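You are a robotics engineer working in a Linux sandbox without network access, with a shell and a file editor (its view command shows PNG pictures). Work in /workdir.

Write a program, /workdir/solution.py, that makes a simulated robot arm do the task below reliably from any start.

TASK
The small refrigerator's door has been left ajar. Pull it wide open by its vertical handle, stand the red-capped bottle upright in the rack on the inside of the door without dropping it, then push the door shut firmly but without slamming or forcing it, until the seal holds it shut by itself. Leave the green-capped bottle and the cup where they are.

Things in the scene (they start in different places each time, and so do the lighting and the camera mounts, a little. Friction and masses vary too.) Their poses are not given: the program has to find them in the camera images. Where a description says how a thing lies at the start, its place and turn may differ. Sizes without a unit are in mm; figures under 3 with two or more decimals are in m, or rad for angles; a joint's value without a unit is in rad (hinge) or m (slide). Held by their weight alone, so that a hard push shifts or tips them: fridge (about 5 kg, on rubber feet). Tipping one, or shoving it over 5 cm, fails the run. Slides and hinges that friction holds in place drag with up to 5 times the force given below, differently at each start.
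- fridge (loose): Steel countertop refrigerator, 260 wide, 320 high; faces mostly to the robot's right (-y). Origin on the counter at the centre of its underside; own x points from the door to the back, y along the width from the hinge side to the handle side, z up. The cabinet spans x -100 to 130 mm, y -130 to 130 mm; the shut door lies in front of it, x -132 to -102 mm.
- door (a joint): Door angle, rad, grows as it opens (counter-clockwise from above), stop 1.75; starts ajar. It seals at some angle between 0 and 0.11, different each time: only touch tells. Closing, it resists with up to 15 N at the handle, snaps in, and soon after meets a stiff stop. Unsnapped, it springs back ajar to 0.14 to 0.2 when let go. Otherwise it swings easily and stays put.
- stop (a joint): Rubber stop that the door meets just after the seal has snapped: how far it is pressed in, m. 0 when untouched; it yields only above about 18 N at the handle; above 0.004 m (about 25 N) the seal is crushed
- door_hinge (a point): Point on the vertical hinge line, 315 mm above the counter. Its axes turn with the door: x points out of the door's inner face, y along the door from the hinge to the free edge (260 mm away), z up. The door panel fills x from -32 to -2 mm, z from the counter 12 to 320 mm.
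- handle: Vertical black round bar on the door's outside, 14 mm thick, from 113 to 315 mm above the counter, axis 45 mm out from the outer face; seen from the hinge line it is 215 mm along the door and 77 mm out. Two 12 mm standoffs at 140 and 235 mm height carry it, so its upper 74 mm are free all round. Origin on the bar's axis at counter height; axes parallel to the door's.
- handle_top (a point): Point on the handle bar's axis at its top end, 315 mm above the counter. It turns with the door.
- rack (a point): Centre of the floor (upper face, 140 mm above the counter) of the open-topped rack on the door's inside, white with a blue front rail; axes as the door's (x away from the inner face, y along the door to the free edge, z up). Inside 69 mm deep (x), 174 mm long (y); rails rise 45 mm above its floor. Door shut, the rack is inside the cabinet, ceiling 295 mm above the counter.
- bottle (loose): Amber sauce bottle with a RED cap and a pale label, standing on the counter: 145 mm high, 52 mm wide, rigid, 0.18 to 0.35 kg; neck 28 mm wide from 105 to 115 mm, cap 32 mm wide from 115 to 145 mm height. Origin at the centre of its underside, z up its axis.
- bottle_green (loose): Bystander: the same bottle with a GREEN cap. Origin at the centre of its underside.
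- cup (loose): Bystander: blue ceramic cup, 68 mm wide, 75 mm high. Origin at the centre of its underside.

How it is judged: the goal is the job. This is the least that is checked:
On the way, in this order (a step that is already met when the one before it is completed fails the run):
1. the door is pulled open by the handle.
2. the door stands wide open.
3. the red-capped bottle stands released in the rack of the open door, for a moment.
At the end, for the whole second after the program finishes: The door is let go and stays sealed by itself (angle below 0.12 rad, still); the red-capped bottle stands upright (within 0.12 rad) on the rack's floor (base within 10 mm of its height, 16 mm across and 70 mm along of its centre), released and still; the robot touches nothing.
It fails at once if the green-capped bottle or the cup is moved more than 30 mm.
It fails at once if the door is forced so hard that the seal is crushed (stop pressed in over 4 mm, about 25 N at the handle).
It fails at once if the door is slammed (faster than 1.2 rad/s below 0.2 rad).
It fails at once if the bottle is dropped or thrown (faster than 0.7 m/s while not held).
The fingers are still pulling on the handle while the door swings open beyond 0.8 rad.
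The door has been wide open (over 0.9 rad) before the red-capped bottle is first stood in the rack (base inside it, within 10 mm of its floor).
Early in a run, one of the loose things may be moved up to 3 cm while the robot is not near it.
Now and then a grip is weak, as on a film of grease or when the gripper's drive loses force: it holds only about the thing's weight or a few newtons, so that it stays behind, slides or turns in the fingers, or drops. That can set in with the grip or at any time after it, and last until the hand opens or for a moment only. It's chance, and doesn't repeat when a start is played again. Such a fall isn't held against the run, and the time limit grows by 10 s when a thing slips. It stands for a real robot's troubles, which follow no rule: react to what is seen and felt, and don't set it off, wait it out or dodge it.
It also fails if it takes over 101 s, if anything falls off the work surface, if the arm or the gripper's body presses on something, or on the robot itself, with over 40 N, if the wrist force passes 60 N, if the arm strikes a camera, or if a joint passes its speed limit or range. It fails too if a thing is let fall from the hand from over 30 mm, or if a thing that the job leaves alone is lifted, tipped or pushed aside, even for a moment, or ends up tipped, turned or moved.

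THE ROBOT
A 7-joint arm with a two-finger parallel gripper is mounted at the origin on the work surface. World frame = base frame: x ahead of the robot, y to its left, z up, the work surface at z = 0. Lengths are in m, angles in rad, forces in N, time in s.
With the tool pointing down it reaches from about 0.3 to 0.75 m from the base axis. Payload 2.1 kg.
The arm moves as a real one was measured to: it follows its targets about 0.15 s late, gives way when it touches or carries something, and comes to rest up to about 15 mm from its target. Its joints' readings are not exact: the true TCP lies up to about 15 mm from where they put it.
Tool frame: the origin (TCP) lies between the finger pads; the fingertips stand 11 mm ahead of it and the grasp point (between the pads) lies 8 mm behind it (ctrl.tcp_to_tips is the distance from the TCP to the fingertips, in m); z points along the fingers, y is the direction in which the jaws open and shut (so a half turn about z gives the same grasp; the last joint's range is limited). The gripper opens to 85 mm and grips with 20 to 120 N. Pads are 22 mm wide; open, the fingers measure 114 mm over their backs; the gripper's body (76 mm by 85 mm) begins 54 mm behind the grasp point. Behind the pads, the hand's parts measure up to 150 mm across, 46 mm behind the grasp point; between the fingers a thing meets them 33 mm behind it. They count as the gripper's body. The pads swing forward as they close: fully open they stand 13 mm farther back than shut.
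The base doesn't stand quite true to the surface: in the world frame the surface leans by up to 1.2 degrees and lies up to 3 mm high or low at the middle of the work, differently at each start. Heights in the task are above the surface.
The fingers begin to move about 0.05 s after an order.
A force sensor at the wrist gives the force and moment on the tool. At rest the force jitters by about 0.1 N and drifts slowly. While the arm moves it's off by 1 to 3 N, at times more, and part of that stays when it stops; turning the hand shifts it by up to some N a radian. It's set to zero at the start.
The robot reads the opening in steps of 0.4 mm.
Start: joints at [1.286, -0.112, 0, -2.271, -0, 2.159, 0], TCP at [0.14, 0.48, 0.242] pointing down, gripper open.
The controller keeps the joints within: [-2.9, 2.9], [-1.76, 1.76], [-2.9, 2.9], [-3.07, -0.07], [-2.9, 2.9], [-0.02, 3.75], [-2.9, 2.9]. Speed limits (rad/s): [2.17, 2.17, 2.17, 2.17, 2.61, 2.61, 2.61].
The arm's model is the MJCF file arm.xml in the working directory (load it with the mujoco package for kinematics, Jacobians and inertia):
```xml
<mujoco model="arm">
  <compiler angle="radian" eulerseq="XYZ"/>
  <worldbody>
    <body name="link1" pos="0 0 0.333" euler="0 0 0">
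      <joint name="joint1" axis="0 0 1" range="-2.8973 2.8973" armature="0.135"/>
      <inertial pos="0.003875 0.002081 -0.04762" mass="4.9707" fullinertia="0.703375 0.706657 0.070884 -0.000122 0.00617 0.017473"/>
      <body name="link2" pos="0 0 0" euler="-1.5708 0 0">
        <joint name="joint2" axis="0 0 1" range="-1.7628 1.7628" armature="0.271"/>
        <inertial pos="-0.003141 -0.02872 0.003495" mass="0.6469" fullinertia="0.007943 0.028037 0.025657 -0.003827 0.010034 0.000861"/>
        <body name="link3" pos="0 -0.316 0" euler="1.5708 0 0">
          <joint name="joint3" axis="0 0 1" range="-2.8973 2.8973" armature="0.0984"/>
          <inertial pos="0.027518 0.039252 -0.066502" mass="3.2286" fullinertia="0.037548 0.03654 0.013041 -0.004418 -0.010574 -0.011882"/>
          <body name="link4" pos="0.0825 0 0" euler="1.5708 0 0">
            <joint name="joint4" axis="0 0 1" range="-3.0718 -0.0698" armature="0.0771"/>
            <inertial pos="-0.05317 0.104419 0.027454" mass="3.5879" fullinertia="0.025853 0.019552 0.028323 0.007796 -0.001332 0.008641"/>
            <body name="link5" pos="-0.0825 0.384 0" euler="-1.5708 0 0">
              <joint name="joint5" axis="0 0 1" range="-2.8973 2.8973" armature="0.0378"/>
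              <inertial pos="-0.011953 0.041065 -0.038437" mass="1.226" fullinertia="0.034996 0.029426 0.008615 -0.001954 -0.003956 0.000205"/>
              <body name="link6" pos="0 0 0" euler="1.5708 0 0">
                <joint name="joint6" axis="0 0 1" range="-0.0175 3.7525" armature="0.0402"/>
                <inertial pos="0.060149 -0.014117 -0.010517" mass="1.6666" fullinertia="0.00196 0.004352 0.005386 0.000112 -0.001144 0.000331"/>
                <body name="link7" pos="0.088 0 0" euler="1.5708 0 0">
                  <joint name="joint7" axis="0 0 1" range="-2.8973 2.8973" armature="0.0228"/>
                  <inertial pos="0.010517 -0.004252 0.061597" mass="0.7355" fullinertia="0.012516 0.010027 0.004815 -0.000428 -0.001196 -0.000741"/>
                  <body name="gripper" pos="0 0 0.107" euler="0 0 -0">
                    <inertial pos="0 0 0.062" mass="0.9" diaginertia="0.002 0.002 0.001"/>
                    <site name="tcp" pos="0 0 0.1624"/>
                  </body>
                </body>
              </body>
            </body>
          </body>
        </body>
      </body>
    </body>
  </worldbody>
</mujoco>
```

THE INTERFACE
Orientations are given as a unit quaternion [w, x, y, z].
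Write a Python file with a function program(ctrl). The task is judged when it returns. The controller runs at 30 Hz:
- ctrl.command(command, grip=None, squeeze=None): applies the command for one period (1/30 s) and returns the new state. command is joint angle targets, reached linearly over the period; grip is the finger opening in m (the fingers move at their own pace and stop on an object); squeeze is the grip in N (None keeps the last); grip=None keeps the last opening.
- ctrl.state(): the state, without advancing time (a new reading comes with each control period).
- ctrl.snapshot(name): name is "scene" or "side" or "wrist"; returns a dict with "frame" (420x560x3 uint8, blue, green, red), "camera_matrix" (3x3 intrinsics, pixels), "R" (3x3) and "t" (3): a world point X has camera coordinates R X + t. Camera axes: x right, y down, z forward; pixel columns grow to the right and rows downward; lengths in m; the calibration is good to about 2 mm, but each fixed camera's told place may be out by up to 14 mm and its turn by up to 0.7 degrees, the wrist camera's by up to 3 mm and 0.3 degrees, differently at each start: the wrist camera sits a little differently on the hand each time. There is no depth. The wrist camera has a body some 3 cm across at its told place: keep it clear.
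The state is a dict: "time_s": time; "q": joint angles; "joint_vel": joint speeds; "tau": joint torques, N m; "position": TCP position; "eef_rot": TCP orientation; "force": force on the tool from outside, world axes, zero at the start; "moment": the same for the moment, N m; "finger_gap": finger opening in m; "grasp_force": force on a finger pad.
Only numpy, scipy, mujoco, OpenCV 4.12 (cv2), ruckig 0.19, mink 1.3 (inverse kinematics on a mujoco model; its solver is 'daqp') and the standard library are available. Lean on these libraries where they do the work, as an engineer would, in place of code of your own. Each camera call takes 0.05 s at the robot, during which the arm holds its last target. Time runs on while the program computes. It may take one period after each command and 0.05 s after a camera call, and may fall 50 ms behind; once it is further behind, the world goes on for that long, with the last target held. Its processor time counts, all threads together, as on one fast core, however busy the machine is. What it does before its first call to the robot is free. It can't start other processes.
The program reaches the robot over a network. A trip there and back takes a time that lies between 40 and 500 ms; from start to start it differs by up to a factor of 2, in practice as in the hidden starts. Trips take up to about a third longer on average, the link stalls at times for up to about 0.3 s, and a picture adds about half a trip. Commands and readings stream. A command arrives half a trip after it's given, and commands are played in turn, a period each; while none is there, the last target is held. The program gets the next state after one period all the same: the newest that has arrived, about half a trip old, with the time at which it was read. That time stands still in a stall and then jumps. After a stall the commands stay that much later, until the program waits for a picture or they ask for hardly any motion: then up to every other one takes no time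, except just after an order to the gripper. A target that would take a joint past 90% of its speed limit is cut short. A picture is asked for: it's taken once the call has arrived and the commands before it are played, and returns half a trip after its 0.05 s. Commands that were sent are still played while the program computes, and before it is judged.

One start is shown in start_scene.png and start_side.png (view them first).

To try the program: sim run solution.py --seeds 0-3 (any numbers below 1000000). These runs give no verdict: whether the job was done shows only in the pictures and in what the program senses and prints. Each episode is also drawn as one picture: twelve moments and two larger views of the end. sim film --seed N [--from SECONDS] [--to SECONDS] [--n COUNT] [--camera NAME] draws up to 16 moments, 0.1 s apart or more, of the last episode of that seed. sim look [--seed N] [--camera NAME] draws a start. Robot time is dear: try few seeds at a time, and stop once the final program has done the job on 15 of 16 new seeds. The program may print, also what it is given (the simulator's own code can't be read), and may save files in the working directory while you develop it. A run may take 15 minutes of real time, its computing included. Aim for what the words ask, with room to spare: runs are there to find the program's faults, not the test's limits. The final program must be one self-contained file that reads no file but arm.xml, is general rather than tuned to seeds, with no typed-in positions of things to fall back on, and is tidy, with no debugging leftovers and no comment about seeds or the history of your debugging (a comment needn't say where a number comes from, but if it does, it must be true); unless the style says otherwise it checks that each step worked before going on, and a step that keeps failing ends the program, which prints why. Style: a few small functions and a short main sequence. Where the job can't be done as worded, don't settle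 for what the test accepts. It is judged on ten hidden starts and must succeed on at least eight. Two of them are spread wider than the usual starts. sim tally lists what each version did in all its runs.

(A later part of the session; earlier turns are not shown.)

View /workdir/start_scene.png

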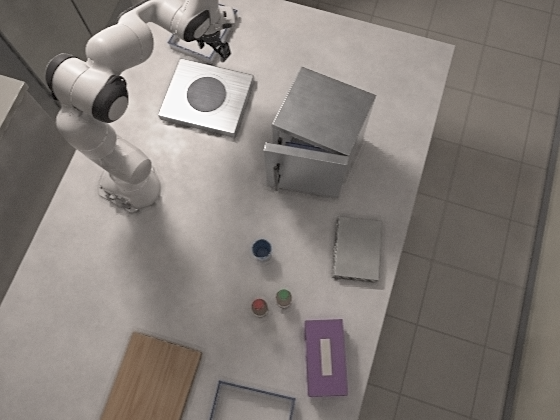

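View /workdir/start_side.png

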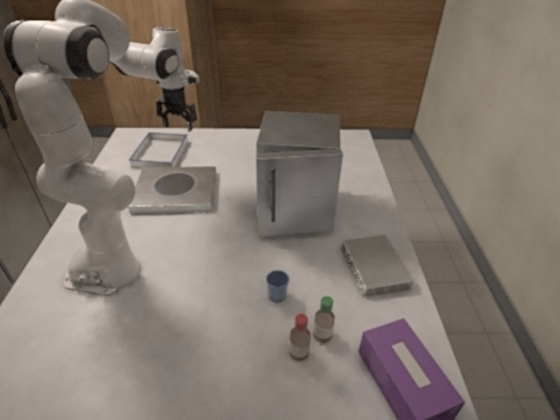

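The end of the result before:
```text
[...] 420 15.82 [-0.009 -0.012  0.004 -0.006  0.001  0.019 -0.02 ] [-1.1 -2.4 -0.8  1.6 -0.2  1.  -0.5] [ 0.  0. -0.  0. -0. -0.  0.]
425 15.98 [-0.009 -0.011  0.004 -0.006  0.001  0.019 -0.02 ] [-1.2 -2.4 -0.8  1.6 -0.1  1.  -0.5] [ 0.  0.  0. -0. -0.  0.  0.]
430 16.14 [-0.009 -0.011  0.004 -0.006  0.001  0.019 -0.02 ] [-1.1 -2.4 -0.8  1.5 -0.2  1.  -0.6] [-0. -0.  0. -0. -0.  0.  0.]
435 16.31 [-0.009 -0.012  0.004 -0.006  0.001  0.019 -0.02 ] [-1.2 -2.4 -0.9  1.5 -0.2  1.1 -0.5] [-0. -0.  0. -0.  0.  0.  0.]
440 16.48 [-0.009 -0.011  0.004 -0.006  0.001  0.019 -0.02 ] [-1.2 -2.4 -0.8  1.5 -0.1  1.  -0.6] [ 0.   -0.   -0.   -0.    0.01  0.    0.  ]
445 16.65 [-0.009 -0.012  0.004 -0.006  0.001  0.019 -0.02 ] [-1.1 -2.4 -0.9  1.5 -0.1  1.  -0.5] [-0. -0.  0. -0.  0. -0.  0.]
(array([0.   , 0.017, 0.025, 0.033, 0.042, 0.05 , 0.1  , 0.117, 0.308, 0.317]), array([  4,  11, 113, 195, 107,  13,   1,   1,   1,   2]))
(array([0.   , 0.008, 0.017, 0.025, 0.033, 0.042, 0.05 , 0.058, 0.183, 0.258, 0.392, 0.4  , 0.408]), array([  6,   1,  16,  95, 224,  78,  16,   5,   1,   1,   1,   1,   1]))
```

```bash
cd /workdir; cat > ident.py <<'E'
import pickle,glob,numpy as np,mujoco
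np.set_printoptions(precision=3,suppress=True,linewidth=170)
from scipy.optimize import least_squares
m=mujoco.MjModel.from_xml_path('arm.xml');d=mujoco.MjData(m)
for f in sorted(glob.glob('data/e*.pkl')):
    p,s,l=pickle.load(open(f,'rb'))
    qd=np.array([a[0] for a in l]);b=np.array([a[1] for a in l]);q=np.array([a[2]['q'] for a in l]);t=np.array([a[2]['time_s'] for a in l]);v=np.array([a[2]['joint_vel'] for a in l]);tau=np.array([a[2]['tau'] for a in l])
    G=[];Js=[]
    for x in q:
        d.qpos=x;mujoco.mj_forward(m,d);G.append(d.qfrc_bias.copy());J=np.zeros((6,7));mujoco.mj_jacSite(m,d,J[:3],J[3:],0);Js.append(J)
    G=np.array(G);Js=np.array(Js)
    c=qd+b
    ok=[i for i in range(8,len(l)) if np.abs(c[i]-c[i-8]).max()<1e-6 and np.abs(v[i]).max()<0.02]
    e=(c-q)[ok];J=Js[ok];y=(tau-G)[ok]
    for kx in (400,750):
      K=np.diag([40,30,50,25,35,25,10.])+np.einsum('nai,a,naj->nij',J,np.array([kx]*3+[15]*3),J)
      pr=np.einsum('nij,nj->ni',K,e)
      print(kx,(pr-y).mean(0),(pr-y).std(0)); print(pr[::12])
    print(np.linalg.inv(J[-1]@np.linalg.inv(K[-1])@J[-1].T)[:3,:3], np.linalg.inv((J[-1]@np.linalg.inv(K[-1])@J[-1].T)[:3,:3]))
E
python ident.py
```

```text
400 [ 0.467  0.974  0.633 -0.213 -0.044  0.197  0.056] [0.187 0.221 0.231 0.347 0.047 0.317 0.035]
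[[-0.713 -0.374  0.692  0.97  -0.132 -1.144 -0.45 ]
 [-0.625  0.091  1.072  1.017 -0.031 -1.134 -0.454]
 [-0.745 -0.217  0.945  1.143 -0.061 -1.12  -0.429]
 [-0.729 -0.228  0.961  1.095 -0.044 -1.096 -0.42 ]
 [-1.022 -1.156  0.576 -0.088 -0.009  1.378  0.565]
 [-0.788 -1.295  0.482 -0.064  0.055  1.388  0.552]
 [-0.663 -1.354  0.441 -0.005  0.08   1.307  0.539]
 [-0.341 -1.169  0.753  0.128 -0.114  1.42  -0.425]
 [-0.408 -1.289  0.521  0.587 -0.169  1.382 -0.452]
 [-0.491 -1.349  0.273  0.962 -0.21   1.345 -0.44 ]
 [-0.521 -1.407  0.069  1.331 -0.238  1.303 -0.431]
 [-0.529 -1.405  0.059  1.327 -0.239  1.299 -0.43 ]
 [-0.523 -1.399  0.066  1.323 -0.237  1.3   -0.431]]
750 [ 0.312  0.509  0.48   0.338 -0.126  0.363  0.056] [0.084 0.445 0.086 0.408 0.119 0.451 0.035]
[[-0.96  -1.202  0.443  1.437 -0.257 -1.252 -0.45 ]
 [-0.72  -0.524  0.976  1.427 -0.08  -1.154 -0.454]
 [-0.914 -1.015  0.775  1.662 -0.148 -1.159 -0.429]
 [-0.882 -1.009  0.806  1.593 -0.123 -1.144 -0.42 ]
 [-0.991 -1.22   0.607  0.073  0.008  1.481  0.565]
 [-0.704 -1.429  0.569  0.127  0.101  1.468  0.552]
 [-0.549 -1.557  0.559  0.223  0.142  1.373  0.539]
 [-0.408 -1.268  0.687  0.375 -0.15   1.561 -0.425]
 [-0.576 -1.591  0.355  1.113 -0.259  1.618 -0.452]
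 [-0.756 -1.803  0.012  1.712 -0.352  1.665 -0.44 ]
 [-0.852 -2.012 -0.258  2.3   -0.415  1.704 -0.431]
 [-0.864 -2.009 -0.272  2.293 -0.419  1.698 -0.43 ]
 [-0.855 -1.999 -0.262  2.287 -0.415  1.7   -0.431]]
[[1217.382   89.296  164.865]
 [  89.296  906.056   43.935]
 [ 164.865   43.935 1073.727]] [[1016.108   41.486  -35.68 ]
 [  41.486  870.852   -9.48 ]
 [ -35.68    -9.48   872.507]]
400 [ 0.291  0.298  0.398 -0.191 -0.057  0.158  0.055] [0.176 0.233 0.21  0.311 0.042 0.326 0.036]
[[-0.72  -0.401  0.691  1.008 -0.14  -1.143 -0.454]
 [-0.683 -0.021  0.998  1.051 -0.057 -1.124 -0.447]
 [-0.75  -0.247  0.944  1.139 -0.071 -1.109 -0.431]
 [-0.753 -0.287  0.938  1.064 -0.063 -1.103 -0.42 ]
 [-0.785 -1.306  0.425 -0.107  0.046  1.543  0.57 ]
 [-0.623 -1.491  0.4   -0.029  0.077  1.288  0.526]
 [-0.28  -1.147  0.738  0.109 -0.103  1.503 -0.429]
 [-0.356 -1.194  0.309  1.01  -0.183  1.365 -0.464]
 [-0.42  -1.204  0.069  1.427 -0.204  1.327 -0.416]
 [-0.433 -1.188  0.056  1.408 -0.212  1.319 -0.414]
 [-0.419 -1.199  0.071  1.421 -0.207  1.32  -0.418]
 [-0.425 -1.197  0.063  1.419 -0.209  1.319 -0.414]]
750 [ 0.144 -0.168  0.253  0.395 -0.135  0.351  0.055] [0.07  0.471 0.091 0.394 0.106 0.488 0.036]
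[[-0.969 -1.253  0.438  1.503 -0.267 -1.244 -0.454]
 [-0.816 -0.698  0.863  1.503 -0.127 -1.15  -0.447]
 [-0.92  -1.055  0.772  1.668 -0.16  -1.15  -0.431]
 [-0.921 -1.09   0.769  1.564 -0.15  -1.169 -0.42 ]
 [-0.711 -1.38   0.502  0.064  0.086  1.646  0.57 ]
 [-0.513 -1.746  0.514  0.199  0.137  1.316  0.526]
 [-0.33  -1.205  0.689  0.343 -0.13   1.661 -0.429]
 [-0.569 -1.593  0.099  1.77  -0.298  1.729 -0.464]
 [-0.705 -1.749 -0.212  2.429 -0.358  1.794 -0.416]
 [-0.727 -1.723 -0.234  2.397 -0.37   1.782 -0.414]
 [-0.705 -1.743 -0.211  2.418 -0.361  1.785 -0.418]
 [-0.714 -1.74  -0.222  2.415 -0.365  1.783 -0.414]]
[[1212.26    92.871  161.499]
 [  92.871  909.853   45.644]
 [ 161.499   45.644 1073.966]] [[1015.588   43.495  -36.321]
 [  43.495  873.367  -10.236]
 [ -36.321  -10.236  873.387]]
```

```bash
cd /workdir; python - <<'E'
import pickle,glob
from vis import *
rows=[]
for f in sorted(glob.glob('data/e*.pkl')):
    p,s,l=pickle.load(open(f,'rb'))
    rows.append(cv2.resize(s['a']['frame'][70:270,80:460],None,fx=3.5,fy=3.5,interpolation=cv2.INTER_CUBIC))
cv2.imwrite('pics/m.png',np.vstack(rows))
E
```

View /workdir/pics/m.png

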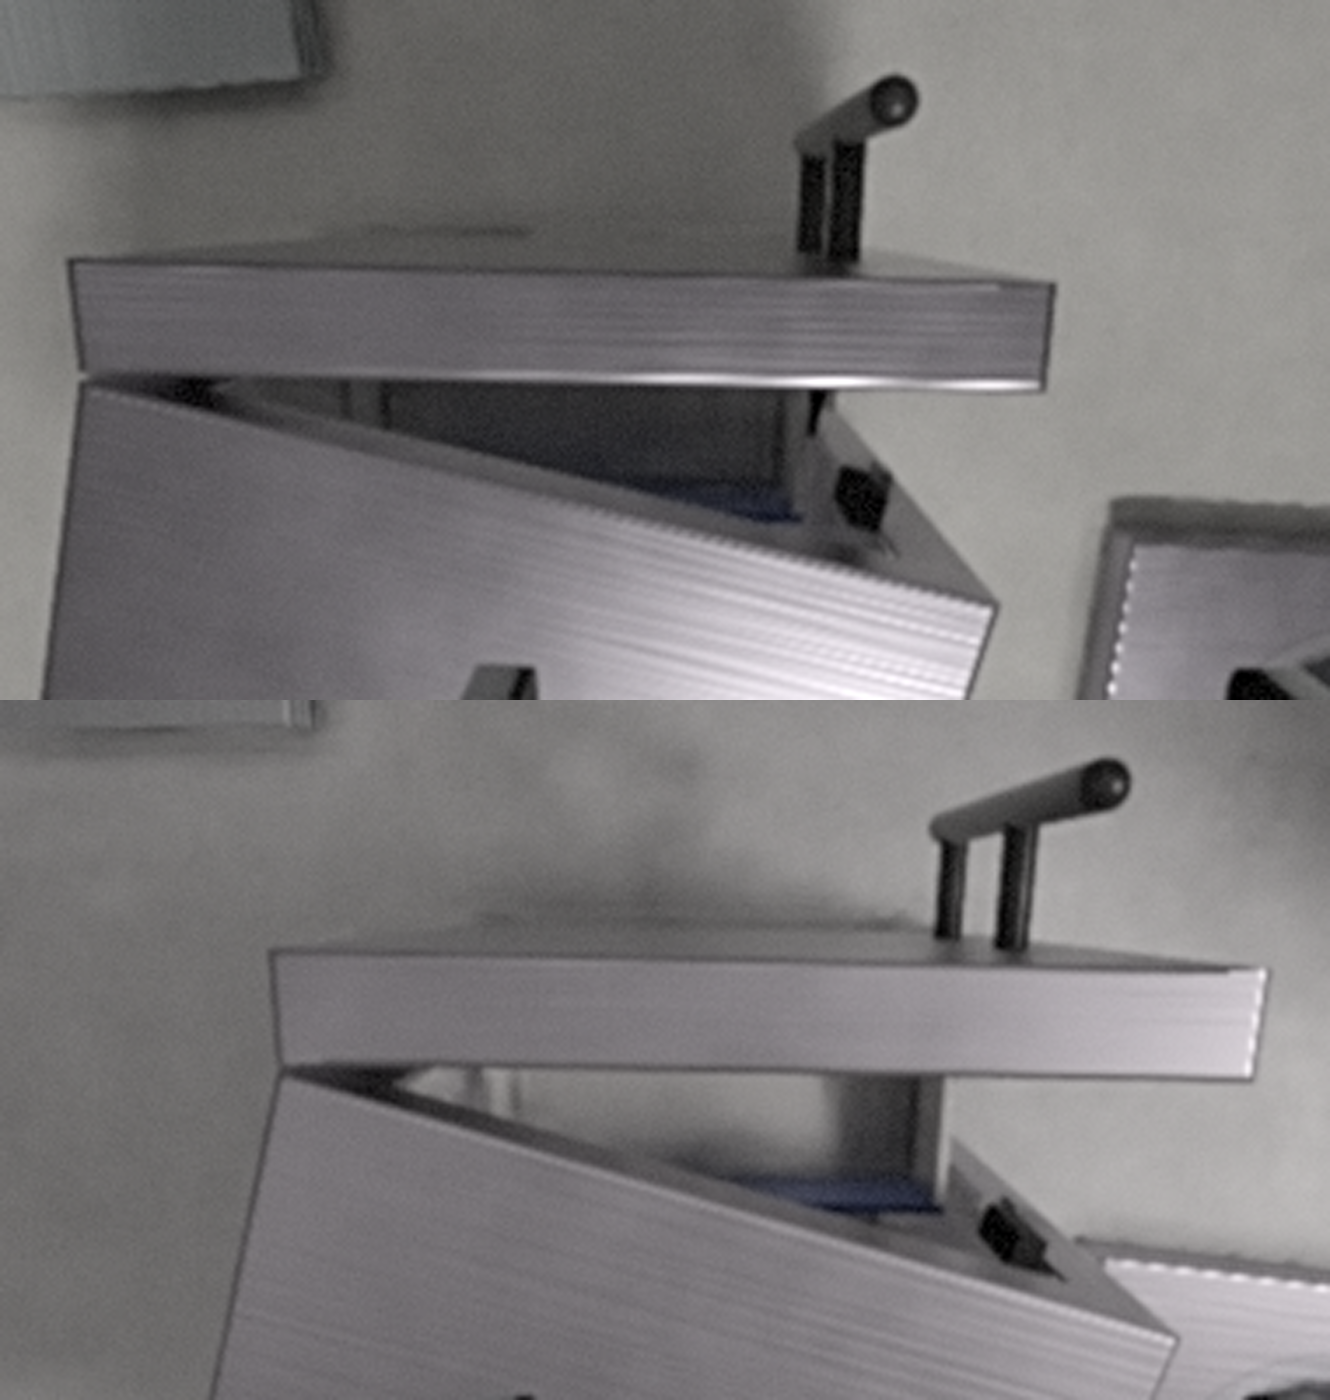

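```bash
cd /workdir; cat > a_head.py <<'E'
"""Open the refrigerator, stand the red-capped bottle in the door rack, and shut the door."""
from collections import deque
from dataclasses import dataclass, replace

import cv2
import mink
import mujoco
import numpy as np
import ruckig
from scipy.interpolate import CubicSpline
from scipy.ndimage import map_coordinates
from scipy.optimize import least_squares
from scipy.spatial.transform import Rotation, Slerp

DT = 1 / 30
UP = np.array([0.0, 0.0, 1.0])

# The fridge, measured from the foot of the hinge line, in the cabinet's or the door's axes.
TOP = 0.320
CABINET = (0.0, 0.230, 0.0, 0.260)              # x from, x to, y from, y to
PANEL = (-0.032, -0.002, 0.0, 0.260)
HANDLE = np.array([-0.077, 0.215, 0.0])
HANDLE_TOP, HANDLE_WIDTH = 0.315, 0.014
RACK = np.array([0.036, 0.130, 0.140])
RAIL_HEIGHT = 0.045

# The bottles.
CAP_RADIUS, CAP_BOTTOM, CAP_TOP = 0.016, 0.115, 0.145
BODY_RADIUS = 0.026

# The hand.
GRASP_TO_TCP = 0.008
CAMERA_ON_HAND = np.array([-0.068, 0.022, -0.132])
HAND_IN_PICTURE = np.array([(0, 400), (90, 295), (170, 280), (195, 235), (480, 235), (560, 285),
                            (560, 420), (0, 420)])


class Failure(Exception):
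    """A step did not work."""


def rot_z(angle):
    c, s = np.cos(angle), np.sin(angle)
    return np.array([[c, -s, 0.0], [s, c, 0.0], [0.0, 0.0, 1.0]])


def heading(vector):
    return np.arctan2(vector[1], vector[0])


@dataclass
class Fridge:
    hinge: np.ndarray   # foot of the hinge line
    yaw: float          # heading of the cabinet's x axis
    angle: float        # door angle

    @property
    def door_yaw(self):
        return self.yaw + self.angle

    def on_door(self, point):
        return self.hinge + np.asarray(point) @ rot_z(self.door_yaw).T

    def on_cabinet(self, point):
        return self.hinge + np.asarray(point) @ rot_z(self.yaw).T


E
cat > b_vis.py <<'E'
# ---------------------------------------------------------------- seeing

class View:
    """One picture with its camera's geometry."""

    def __init__(self, ctrl, name):
        shot = ctrl.snapshot(name)
        self.frame, self.K, self.R, self.t = (shot[k] for k in ("frame", "camera_matrix", "R", "t"))
        self.eye = -self.R.T @ self.t
        self.grey = np.log(cv2.cvtColor(self.frame, cv2.COLOR_BGR2GRAY).astype(np.float32) + 20)
        self.clear = np.pad(np.ones(np.subtract(self.grey.shape, 8), np.float32), 4)
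        if name == "wrist":
            cv2.fillPoly(self.clear, [HAND_IN_PICTURE], 0)

    def project(self, points):
        p = (points @ self.R.T + self.t) @ self.K.T
        return p[..., :2] / np.maximum(p[..., 2:], 1e-3)

    def lift(self, pixel, height):
        """The point at a given height that is seen at a pixel."""
        ray = self.R.T @ np.linalg.solve(self.K, [*pixel, 1.0])
        return self.eye + ray * (height - self.eye[2]) / ray[2]


def sample(image, pixels):
    return map_coordinates(image, [pixels[..., 1], pixels[..., 0]], order=1)


def sides(box):
    """The four top edges of a box, as pairs of points."""
    x0, x1, y0, y1 = box
    corners = np.array([(x0, y0, TOP), (x1, y0, TOP), (x1, y1, TOP), (x0, y1, TOP)])
    return list(zip(corners, np.roll(corners, -1, axis=0)))


def search_fridge(view, centre, spread, yaws, angles):
    """Match the outlines of the cabinet's and the door's top against a plan view of the picture.

    The hinge is sought within `spread` of `centre`; `yaws` and `angles` are (from, to).
    """
    cell, turn, margin = 0.004, 0.035, 90
    half = margin + round(spread / cell)
    to_world = np.array([[cell, 0, centre[0] - half * cell], [0, cell, centre[1] - half * cell],
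                         [0, 0, centre[2] + TOP]])
    to_pixel = view.K @ (view.R @ to_world + np.outer(view.t, UP))
    plan, clear = (cv2.warpPerspective(image, to_pixel, (2 * half + 1,) * 2,
                                       flags=cv2.INTER_LINEAR | cv2.WARP_INVERSE_MAP)
                   for image in (view.grey, view.clear))
    clear = cv2.erode(clear, np.ones((3, 3)))
    gy, gx = np.gradient(cv2.GaussianBlur(plan, (0, 0), 0.8))

    def outline_score(box, yaw):
        c, s = np.cos(yaw), np.sin(yaw)
        across = np.abs(gy * c - gx * s) - np.abs(gx * c + gy * s)
        score = 0
        for first, sign in enumerate((1, -1)):
            stencil = np.zeros((2 * margin + 1,) * 2, np.uint8)
            for side in sides(box)[first::2]:
                ends = (np.array(side) @ rot_z(yaw).T)[:, :2] / cell + margin
                cv2.polylines(stencil, [np.int32(ends * 16)], False, 255, 1, cv2.LINE_AA, 4)
            edges = np.float32(np.tanh(np.maximum(sign * across, 0) / 0.03) * clear)
            score = score + cv2.matchTemplate(edges, np.float32(stencil) / 255, cv2.TM_CCORR)
        return cv2.dilate(score, np.ones((2, 2)), anchor=(0, 0))

    yaws, angles = np.arange(*yaws, turn), np.arange(*angles, turn)
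    doors = np.array([outline_score(PANEL, yaws[0] + angles[0] + k * turn)
                      for k in range(len(yaws) + len(angles) - 1)])
    scores = np.array([outline_score(CABINET, yaw) + doors[k:k + len(angles)]
                       for k, yaw in enumerate(yaws)])
    k, j, row, col = np.unravel_index(scores.argmax(), scores.shape)
    hinge = to_world @ [col + margin, row + margin, 1] - TOP * UP
    return Fridge(hinge, yaws[k], angles[j])


def outline_pieces(box):
    """Short runs of points along a box's top edges."""
    pieces = []
    for a, b in sides(box):
        count = round(np.linalg.norm(b - a) / 0.016)
        pieces.append(np.linspace(a, b, 9 * count + 4)[2:-2].reshape(count, 9, 3))
    return np.concatenate(pieces)


def refine_fridge(view, start):
    """Pull the outlines onto the picture's edges. Also returns the share of the door's that fit."""
    cabinet, panel = outline_pieces(CABINET), outline_pieces(PANEL)
    image = cv2.GaussianBlur(view.grey, (0, 0), 0.8)
    x = prior = np.array([*start.hinge, start.yaw, start.angle])

    def pixels(x):
        fridge = Fridge(x[:3], *x[3:])
        return view.project(np.concatenate([fridge.on_door(panel), fridge.on_cabinet(cabinet)]))

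    for reach in (12, 8, 5, 3):
        runs = pixels(x)
        along = runs[:, -1] - runs[:, 0]
        normal = along[:, ::-1] * [1, -1] / np.linalg.norm(along, axis=1, keepdims=True)
        steps = np.arange(-reach, reach + 0.1, 0.5)
        probes = runs[:, None] + steps[:, None, None] * normal[:, None, None]
        seen = sample(view.clear, probes).min(axis=(1, 2)) > 0.9
        slope = np.abs(np.gradient(sample(image, probes).mean(axis=2), 0.5, axis=1))
        best = (slope * np.exp(-(steps / reach) ** 2)).argmax(axis=1)
        weight = seen * np.tanh(slope.max(axis=1) / 0.02)
        found = runs[:, 4] + steps[best, None] * normal

        def misfit(x):
            off = ((pixels(x)[:, 4] - found) * normal).sum(axis=1)
            return np.concatenate([weight * off, (x - prior) / [0.02, 0.02, 0.01, 0.05, 0.1]])

        fit = least_squares(misfit, x, loss="cauchy", f_scale=reach / 4, x_scale=0.01, xtol=1e-5)
        x = fit.x
    good = (weight > 0.4) & (np.abs(fit.fun[:len(weight)]) < 2 * weight)
    return Fridge(x[:3], *x[3:]), good[:len(panel)].mean()


def tint(view, colour):
    """How strongly each pixel is red, green or blue, whatever its brightness."""
    b, g, r = cv2.split(cv2.GaussianBlur(view.frame.astype(np.float32), (0, 0), 0.7))
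    excess = {"red": r - g - np.abs(g - b), "green": g - np.maximum(r, b), "blue": b - r}[colour]
    return excess / (np.maximum(np.maximum(r, g), b) + 15)


E
cat > dev.py <<'E'
import pickle,glob,time
exec(open('a_head.py').read()+open('b_vis.py').read())
np.set_printoptions(precision=4,suppress=True,linewidth=170)
class C:
    def __init__(s,x): s.x=x
    def snapshot(s,n): return s.x
def V(x,n='wrist'): return View(C(x),n)
def dots(im,v,P,col,scale):
    for p in v.project(np.reshape(P,(-1,3))):
        if np.abs(p).max()<3000: cv2.circle(im,tuple(np.round((p+.5)*scale-.5).astype(int)),1,col,-1)
def draw(v,f,scale=2):
    im=cv2.resize(v.frame,None,fx=scale,fy=scale,interpolation=cv2.INTER_CUBIC)
    dots(im,v,f.on_door(outline_pieces(PANEL)[:,::4]),(0,255,255),scale)
    dots(im,v,f.on_cabinet(outline_pieces(CABINET)[:,::4]),(0,255,0),scale)
    dots(im,v,f.on_door([HANDLE+z*UP for z in (.308,.235,.14,.12)]),(0,0,255),scale)
    return im
E
python - <<'E'
exec(open('dev.py').read())
ims=[]
for fn in sorted(glob.glob('data/e*.pkl')):
    p,s,l=pickle.load(open(fn,'rb'))
    for n in 'ab':
        v=V(s[n]); t=time.process_time()
        f=search_fridge(v,p[:3],0.07,(p[3]-.12,p[3]+.12),(p[4]-p[3]-.15,p[4]-p[3]+.15)); t1=time.process_time()
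        g,q=refine_fridge(v,f); print(p,f,g,q,t1-t,time.process_time()-t1,g.on_door(HANDLE))
        ims.append(draw(v,g)[100:650,100:950])
cv2.imwrite('pics/m.png',np.vstack([np.hstack(ims[:2]),np.hstack(ims[2:])]))
for fn in sorted(glob.glob('data/p*.pkl')):
    d=pickle.load(open(fn,'rb')); v=V(d['scene'],'scene'); t=time.process_time()
    f=search_fridge(v,np.array([.6,.25,0]),0.25,(np.pi/2-.6,np.pi/2+.6),(.1,.7))
    print(f,time.process_time()-t)
    for c,th in (('red',.15),('green',.08),('blue',.15)):
        T=tint(v,c); n,lab,st,ce=cv2.connectedComponentsWithStats(np.uint8(T>th))
        print('   ',c,[(int(st[i,4]),round(float(T[lab==i].max()),2),v.lift(ce[i],.13)[:2].round(3), round(float(np.linalg.norm((v.lift(ce[i],.13)-f.hinge)[:2])),3)) for i in range(1,n) if st[i,4]>12])
E
```

View /workdir/pics/m.png

```text
[0.648  0.216  0.     1.4308 1.6758] Fridge(hinge=array([0.692, 0.2  , 0.   ]), yaw=np.float64(1.450796326794897), angle=np.float64(0.23500000000000035)) Fridge(hinge=array([0.6901, 0.1985, 0.0091]), yaw=np.float64(1.4769205021147183), angle=np.float64(0.17993832324331283)) 1.0 0.09662565999999995 0.03868247999999985 [0.4826 0.1033 0.0091]
[0.648  0.216  0.     1.4308 1.6758] Fridge(hinge=array([0.7  , 0.168, 0.   ]), yaw=np.float64(1.5207963267948967), angle=np.float64(0.13000000000000034)) Fridge(hinge=array([0.6969, 0.1702, 0.004 ]), yaw=np.float64(1.5386439937535885), angle=np.float64(0.11235320310844278)) 0.75 0.08806509000000018 0.029013789999999817 [0.4888 0.0763 0.004 ]
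[0.636  0.236  0.     1.4658 1.7458] Fridge(hinge=array([0.624, 0.212, 0.   ]), yaw=np.float64(1.5207963267948965), angle=np.float64(0.20000000000000026)) Fridge(hinge=array([0.6249, 0.2101, 0.0065]), yaw=np.float64(1.4488998537568567), angle=np.float64(0.2768398249662848)) 1.0 0.08547952000000003 0.03995897000000004 [0.4243 0.1009 0.0065]
[0.636  0.236  0.     1.4658 1.7458] Fridge(hinge=array([0.632, 0.172, 0.   ]), yaw=np.float64(1.5557963267948964), angle=np.float64(0.13000000000000025)) Fridge(hinge=array([0.6295, 0.1801, 0.009 ]), yaw=np.float64(1.6072169797361262), angle=np.float64(0.11439312660521783)) 0.6666666666666666 0.08197553999999996 0.028931969999999918 [0.4285 0.0717 0.009 ]
Fridge(hinge=array([0.604, 0.286, 0.   ]), yaw=np.float64(1.355796326794897), angle=np.float64(0.275)) 0.5926768099999999
    red [(94, 0.37, array([ 0.622, -0.229]), 0.516)]
    green [(63, 0.19, array([ 0.495, -0.131]), 0.431)]
    blue []
Fridge(hinge=array([0.628, 0.25 , 0.   ]), yaw=np.float64(1.6007963267948973), angle=np.float64(0.31000000000000005)) 0.5468795799999997
    red [(113, 0.44, array([ 0.568, -0.08 ]), 0.335)]
    green [(75, 0.23, array([ 0.439, -0.325]), 0.605)]
    blue [(67, 0.19, array([0.465, 0.297]), 0.17), (247, 0.3, array([ 0.64, -0.25]), 0.501)]
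Fridge(hinge=array([0.676, 0.182, 0.   ]), yaw=np.float64(1.3907963267948968), angle=np.float64(0.24000000000000002)) 0.5303538899999998
    red [(122, 0.41, array([ 0.545, -0.103]), 0.313)]
    green [(74, 0.25, array([ 0.422, -0.249]), 0.501)]
    blue [(200, 0.3, array([ 0.464, -0.071]), 0.33)]
Fridge(hinge=array([0.584, 0.322, 0.   ]), yaw=np.float64(1.530796326794897), angle=np.float64(0.24000000000000002)) 0.5512520300000001
    red [(108, 0.42, array([ 0.532, -0.293]), 0.618)]
    green [(82, 0.26, array([ 0.594, -0.229]), 0.551)]
    blue [(164, 0.31, array([ 0.457, -0.125]), 0.465)]
Fridge(hinge=array([0.648, 0.214, 0.   ]), yaw=np.float64(1.425796326794897), angle=np.float64(0.24000000000000002)) 0.5786716500000004
    red [(110, 0.42, array([ 0.621, -0.128]), 0.343)]
    green [(73, 0.23, array([ 0.48, -0.09]), 0.347)]
    blue [(245, 0.34, array([ 0.465, -0.336]), 0.579)]
Fridge(hinge=array([0.68 , 0.226, 0.   ]), yaw=np.float64(1.3907963267948968), angle=np.float64(0.275)) 0.523246909
    red [(103, 0.39, array([ 0.451, -0.137]), 0.429)]
    green [(56, 0.19, array([ 0.397, -0.281]), 0.581)]
    blue []
Fridge(hinge=array([0.656, 0.334, 0.   ]), yaw=np.float64(1.565796326794897), angle=np.float64(0.31000000000000005)) 0.5035381999999995
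    red [(100, 0.39, array([ 0.49 , -0.323]), 0.678)]
    green [(79, 0.22, array([ 0.427, -0.375]), 0.745)]
    blue []
Fridge(hinge=array([0.632, 0.234, 0.   ]), yaw=np.float64(1.4607963267948971), angle=np.float64(0.275)) 0.5304727300000005
    red [(116, 0.4, array([ 0.646, -0.29 ]), 0.524)]
    green [(61, 0.21, array([ 0.384, -0.256]), 0.549)]
    blue []
Fridge(hinge=array([0.572, 0.282, 0.   ]), yaw=np.float64(1.425796326794897), angle=np.float64(0.24000000000000002)) 0.5392907199999994
    red [(104, 0.4, array([ 0.404, -0.21 ]), 0.52)]
    green [(75, 0.23, array([ 0.568, -0.174]), 0.456)]
    blue [(40, 0.18, array([ 0.401, -0.092]), 0.412)]
Fridge(hinge=array([0.656, 0.322, 0.   ]), yaw=np.float64(1.565796326794897), angle=np.float64(0.31000000000000005)) 0.5064243299999998
    red [(107, 0.39, array([ 0.564, -0.002]), 0.337)]
    green [(80, 0.25, array([ 0.548, -0.181]), 0.514)]
    blue [(235, 0.3, array([ 0.439, -0.311]), 0.669)]
Fridge(hinge=array([0.532, 0.35 , 0.   ]), yaw=np.float64(1.3907963267948968), angle=np.float64(0.31000000000000005)) 0.5381895600000002
    red [(119, 0.42, array([ 0.458, -0.399]), 0.753)]
    green [(68, 0.25, array([ 0.385, -0.151]), 0.522)]
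    blue [(227, 0.33, array([ 0.613, -0.21 ]), 0.566)]
Fridge(hinge=array([0.652, 0.314, 0.   ]), yaw=np.float64(1.3907963267948968), angle=np.float64(0.24000000000000002)) 0.557042289
    red [(100, 0.36, array([ 0.57 , -0.245]), 0.565)]
    green [(65, 0.21, array([ 0.435, -0.315]), 0.666)]
    blue []
```

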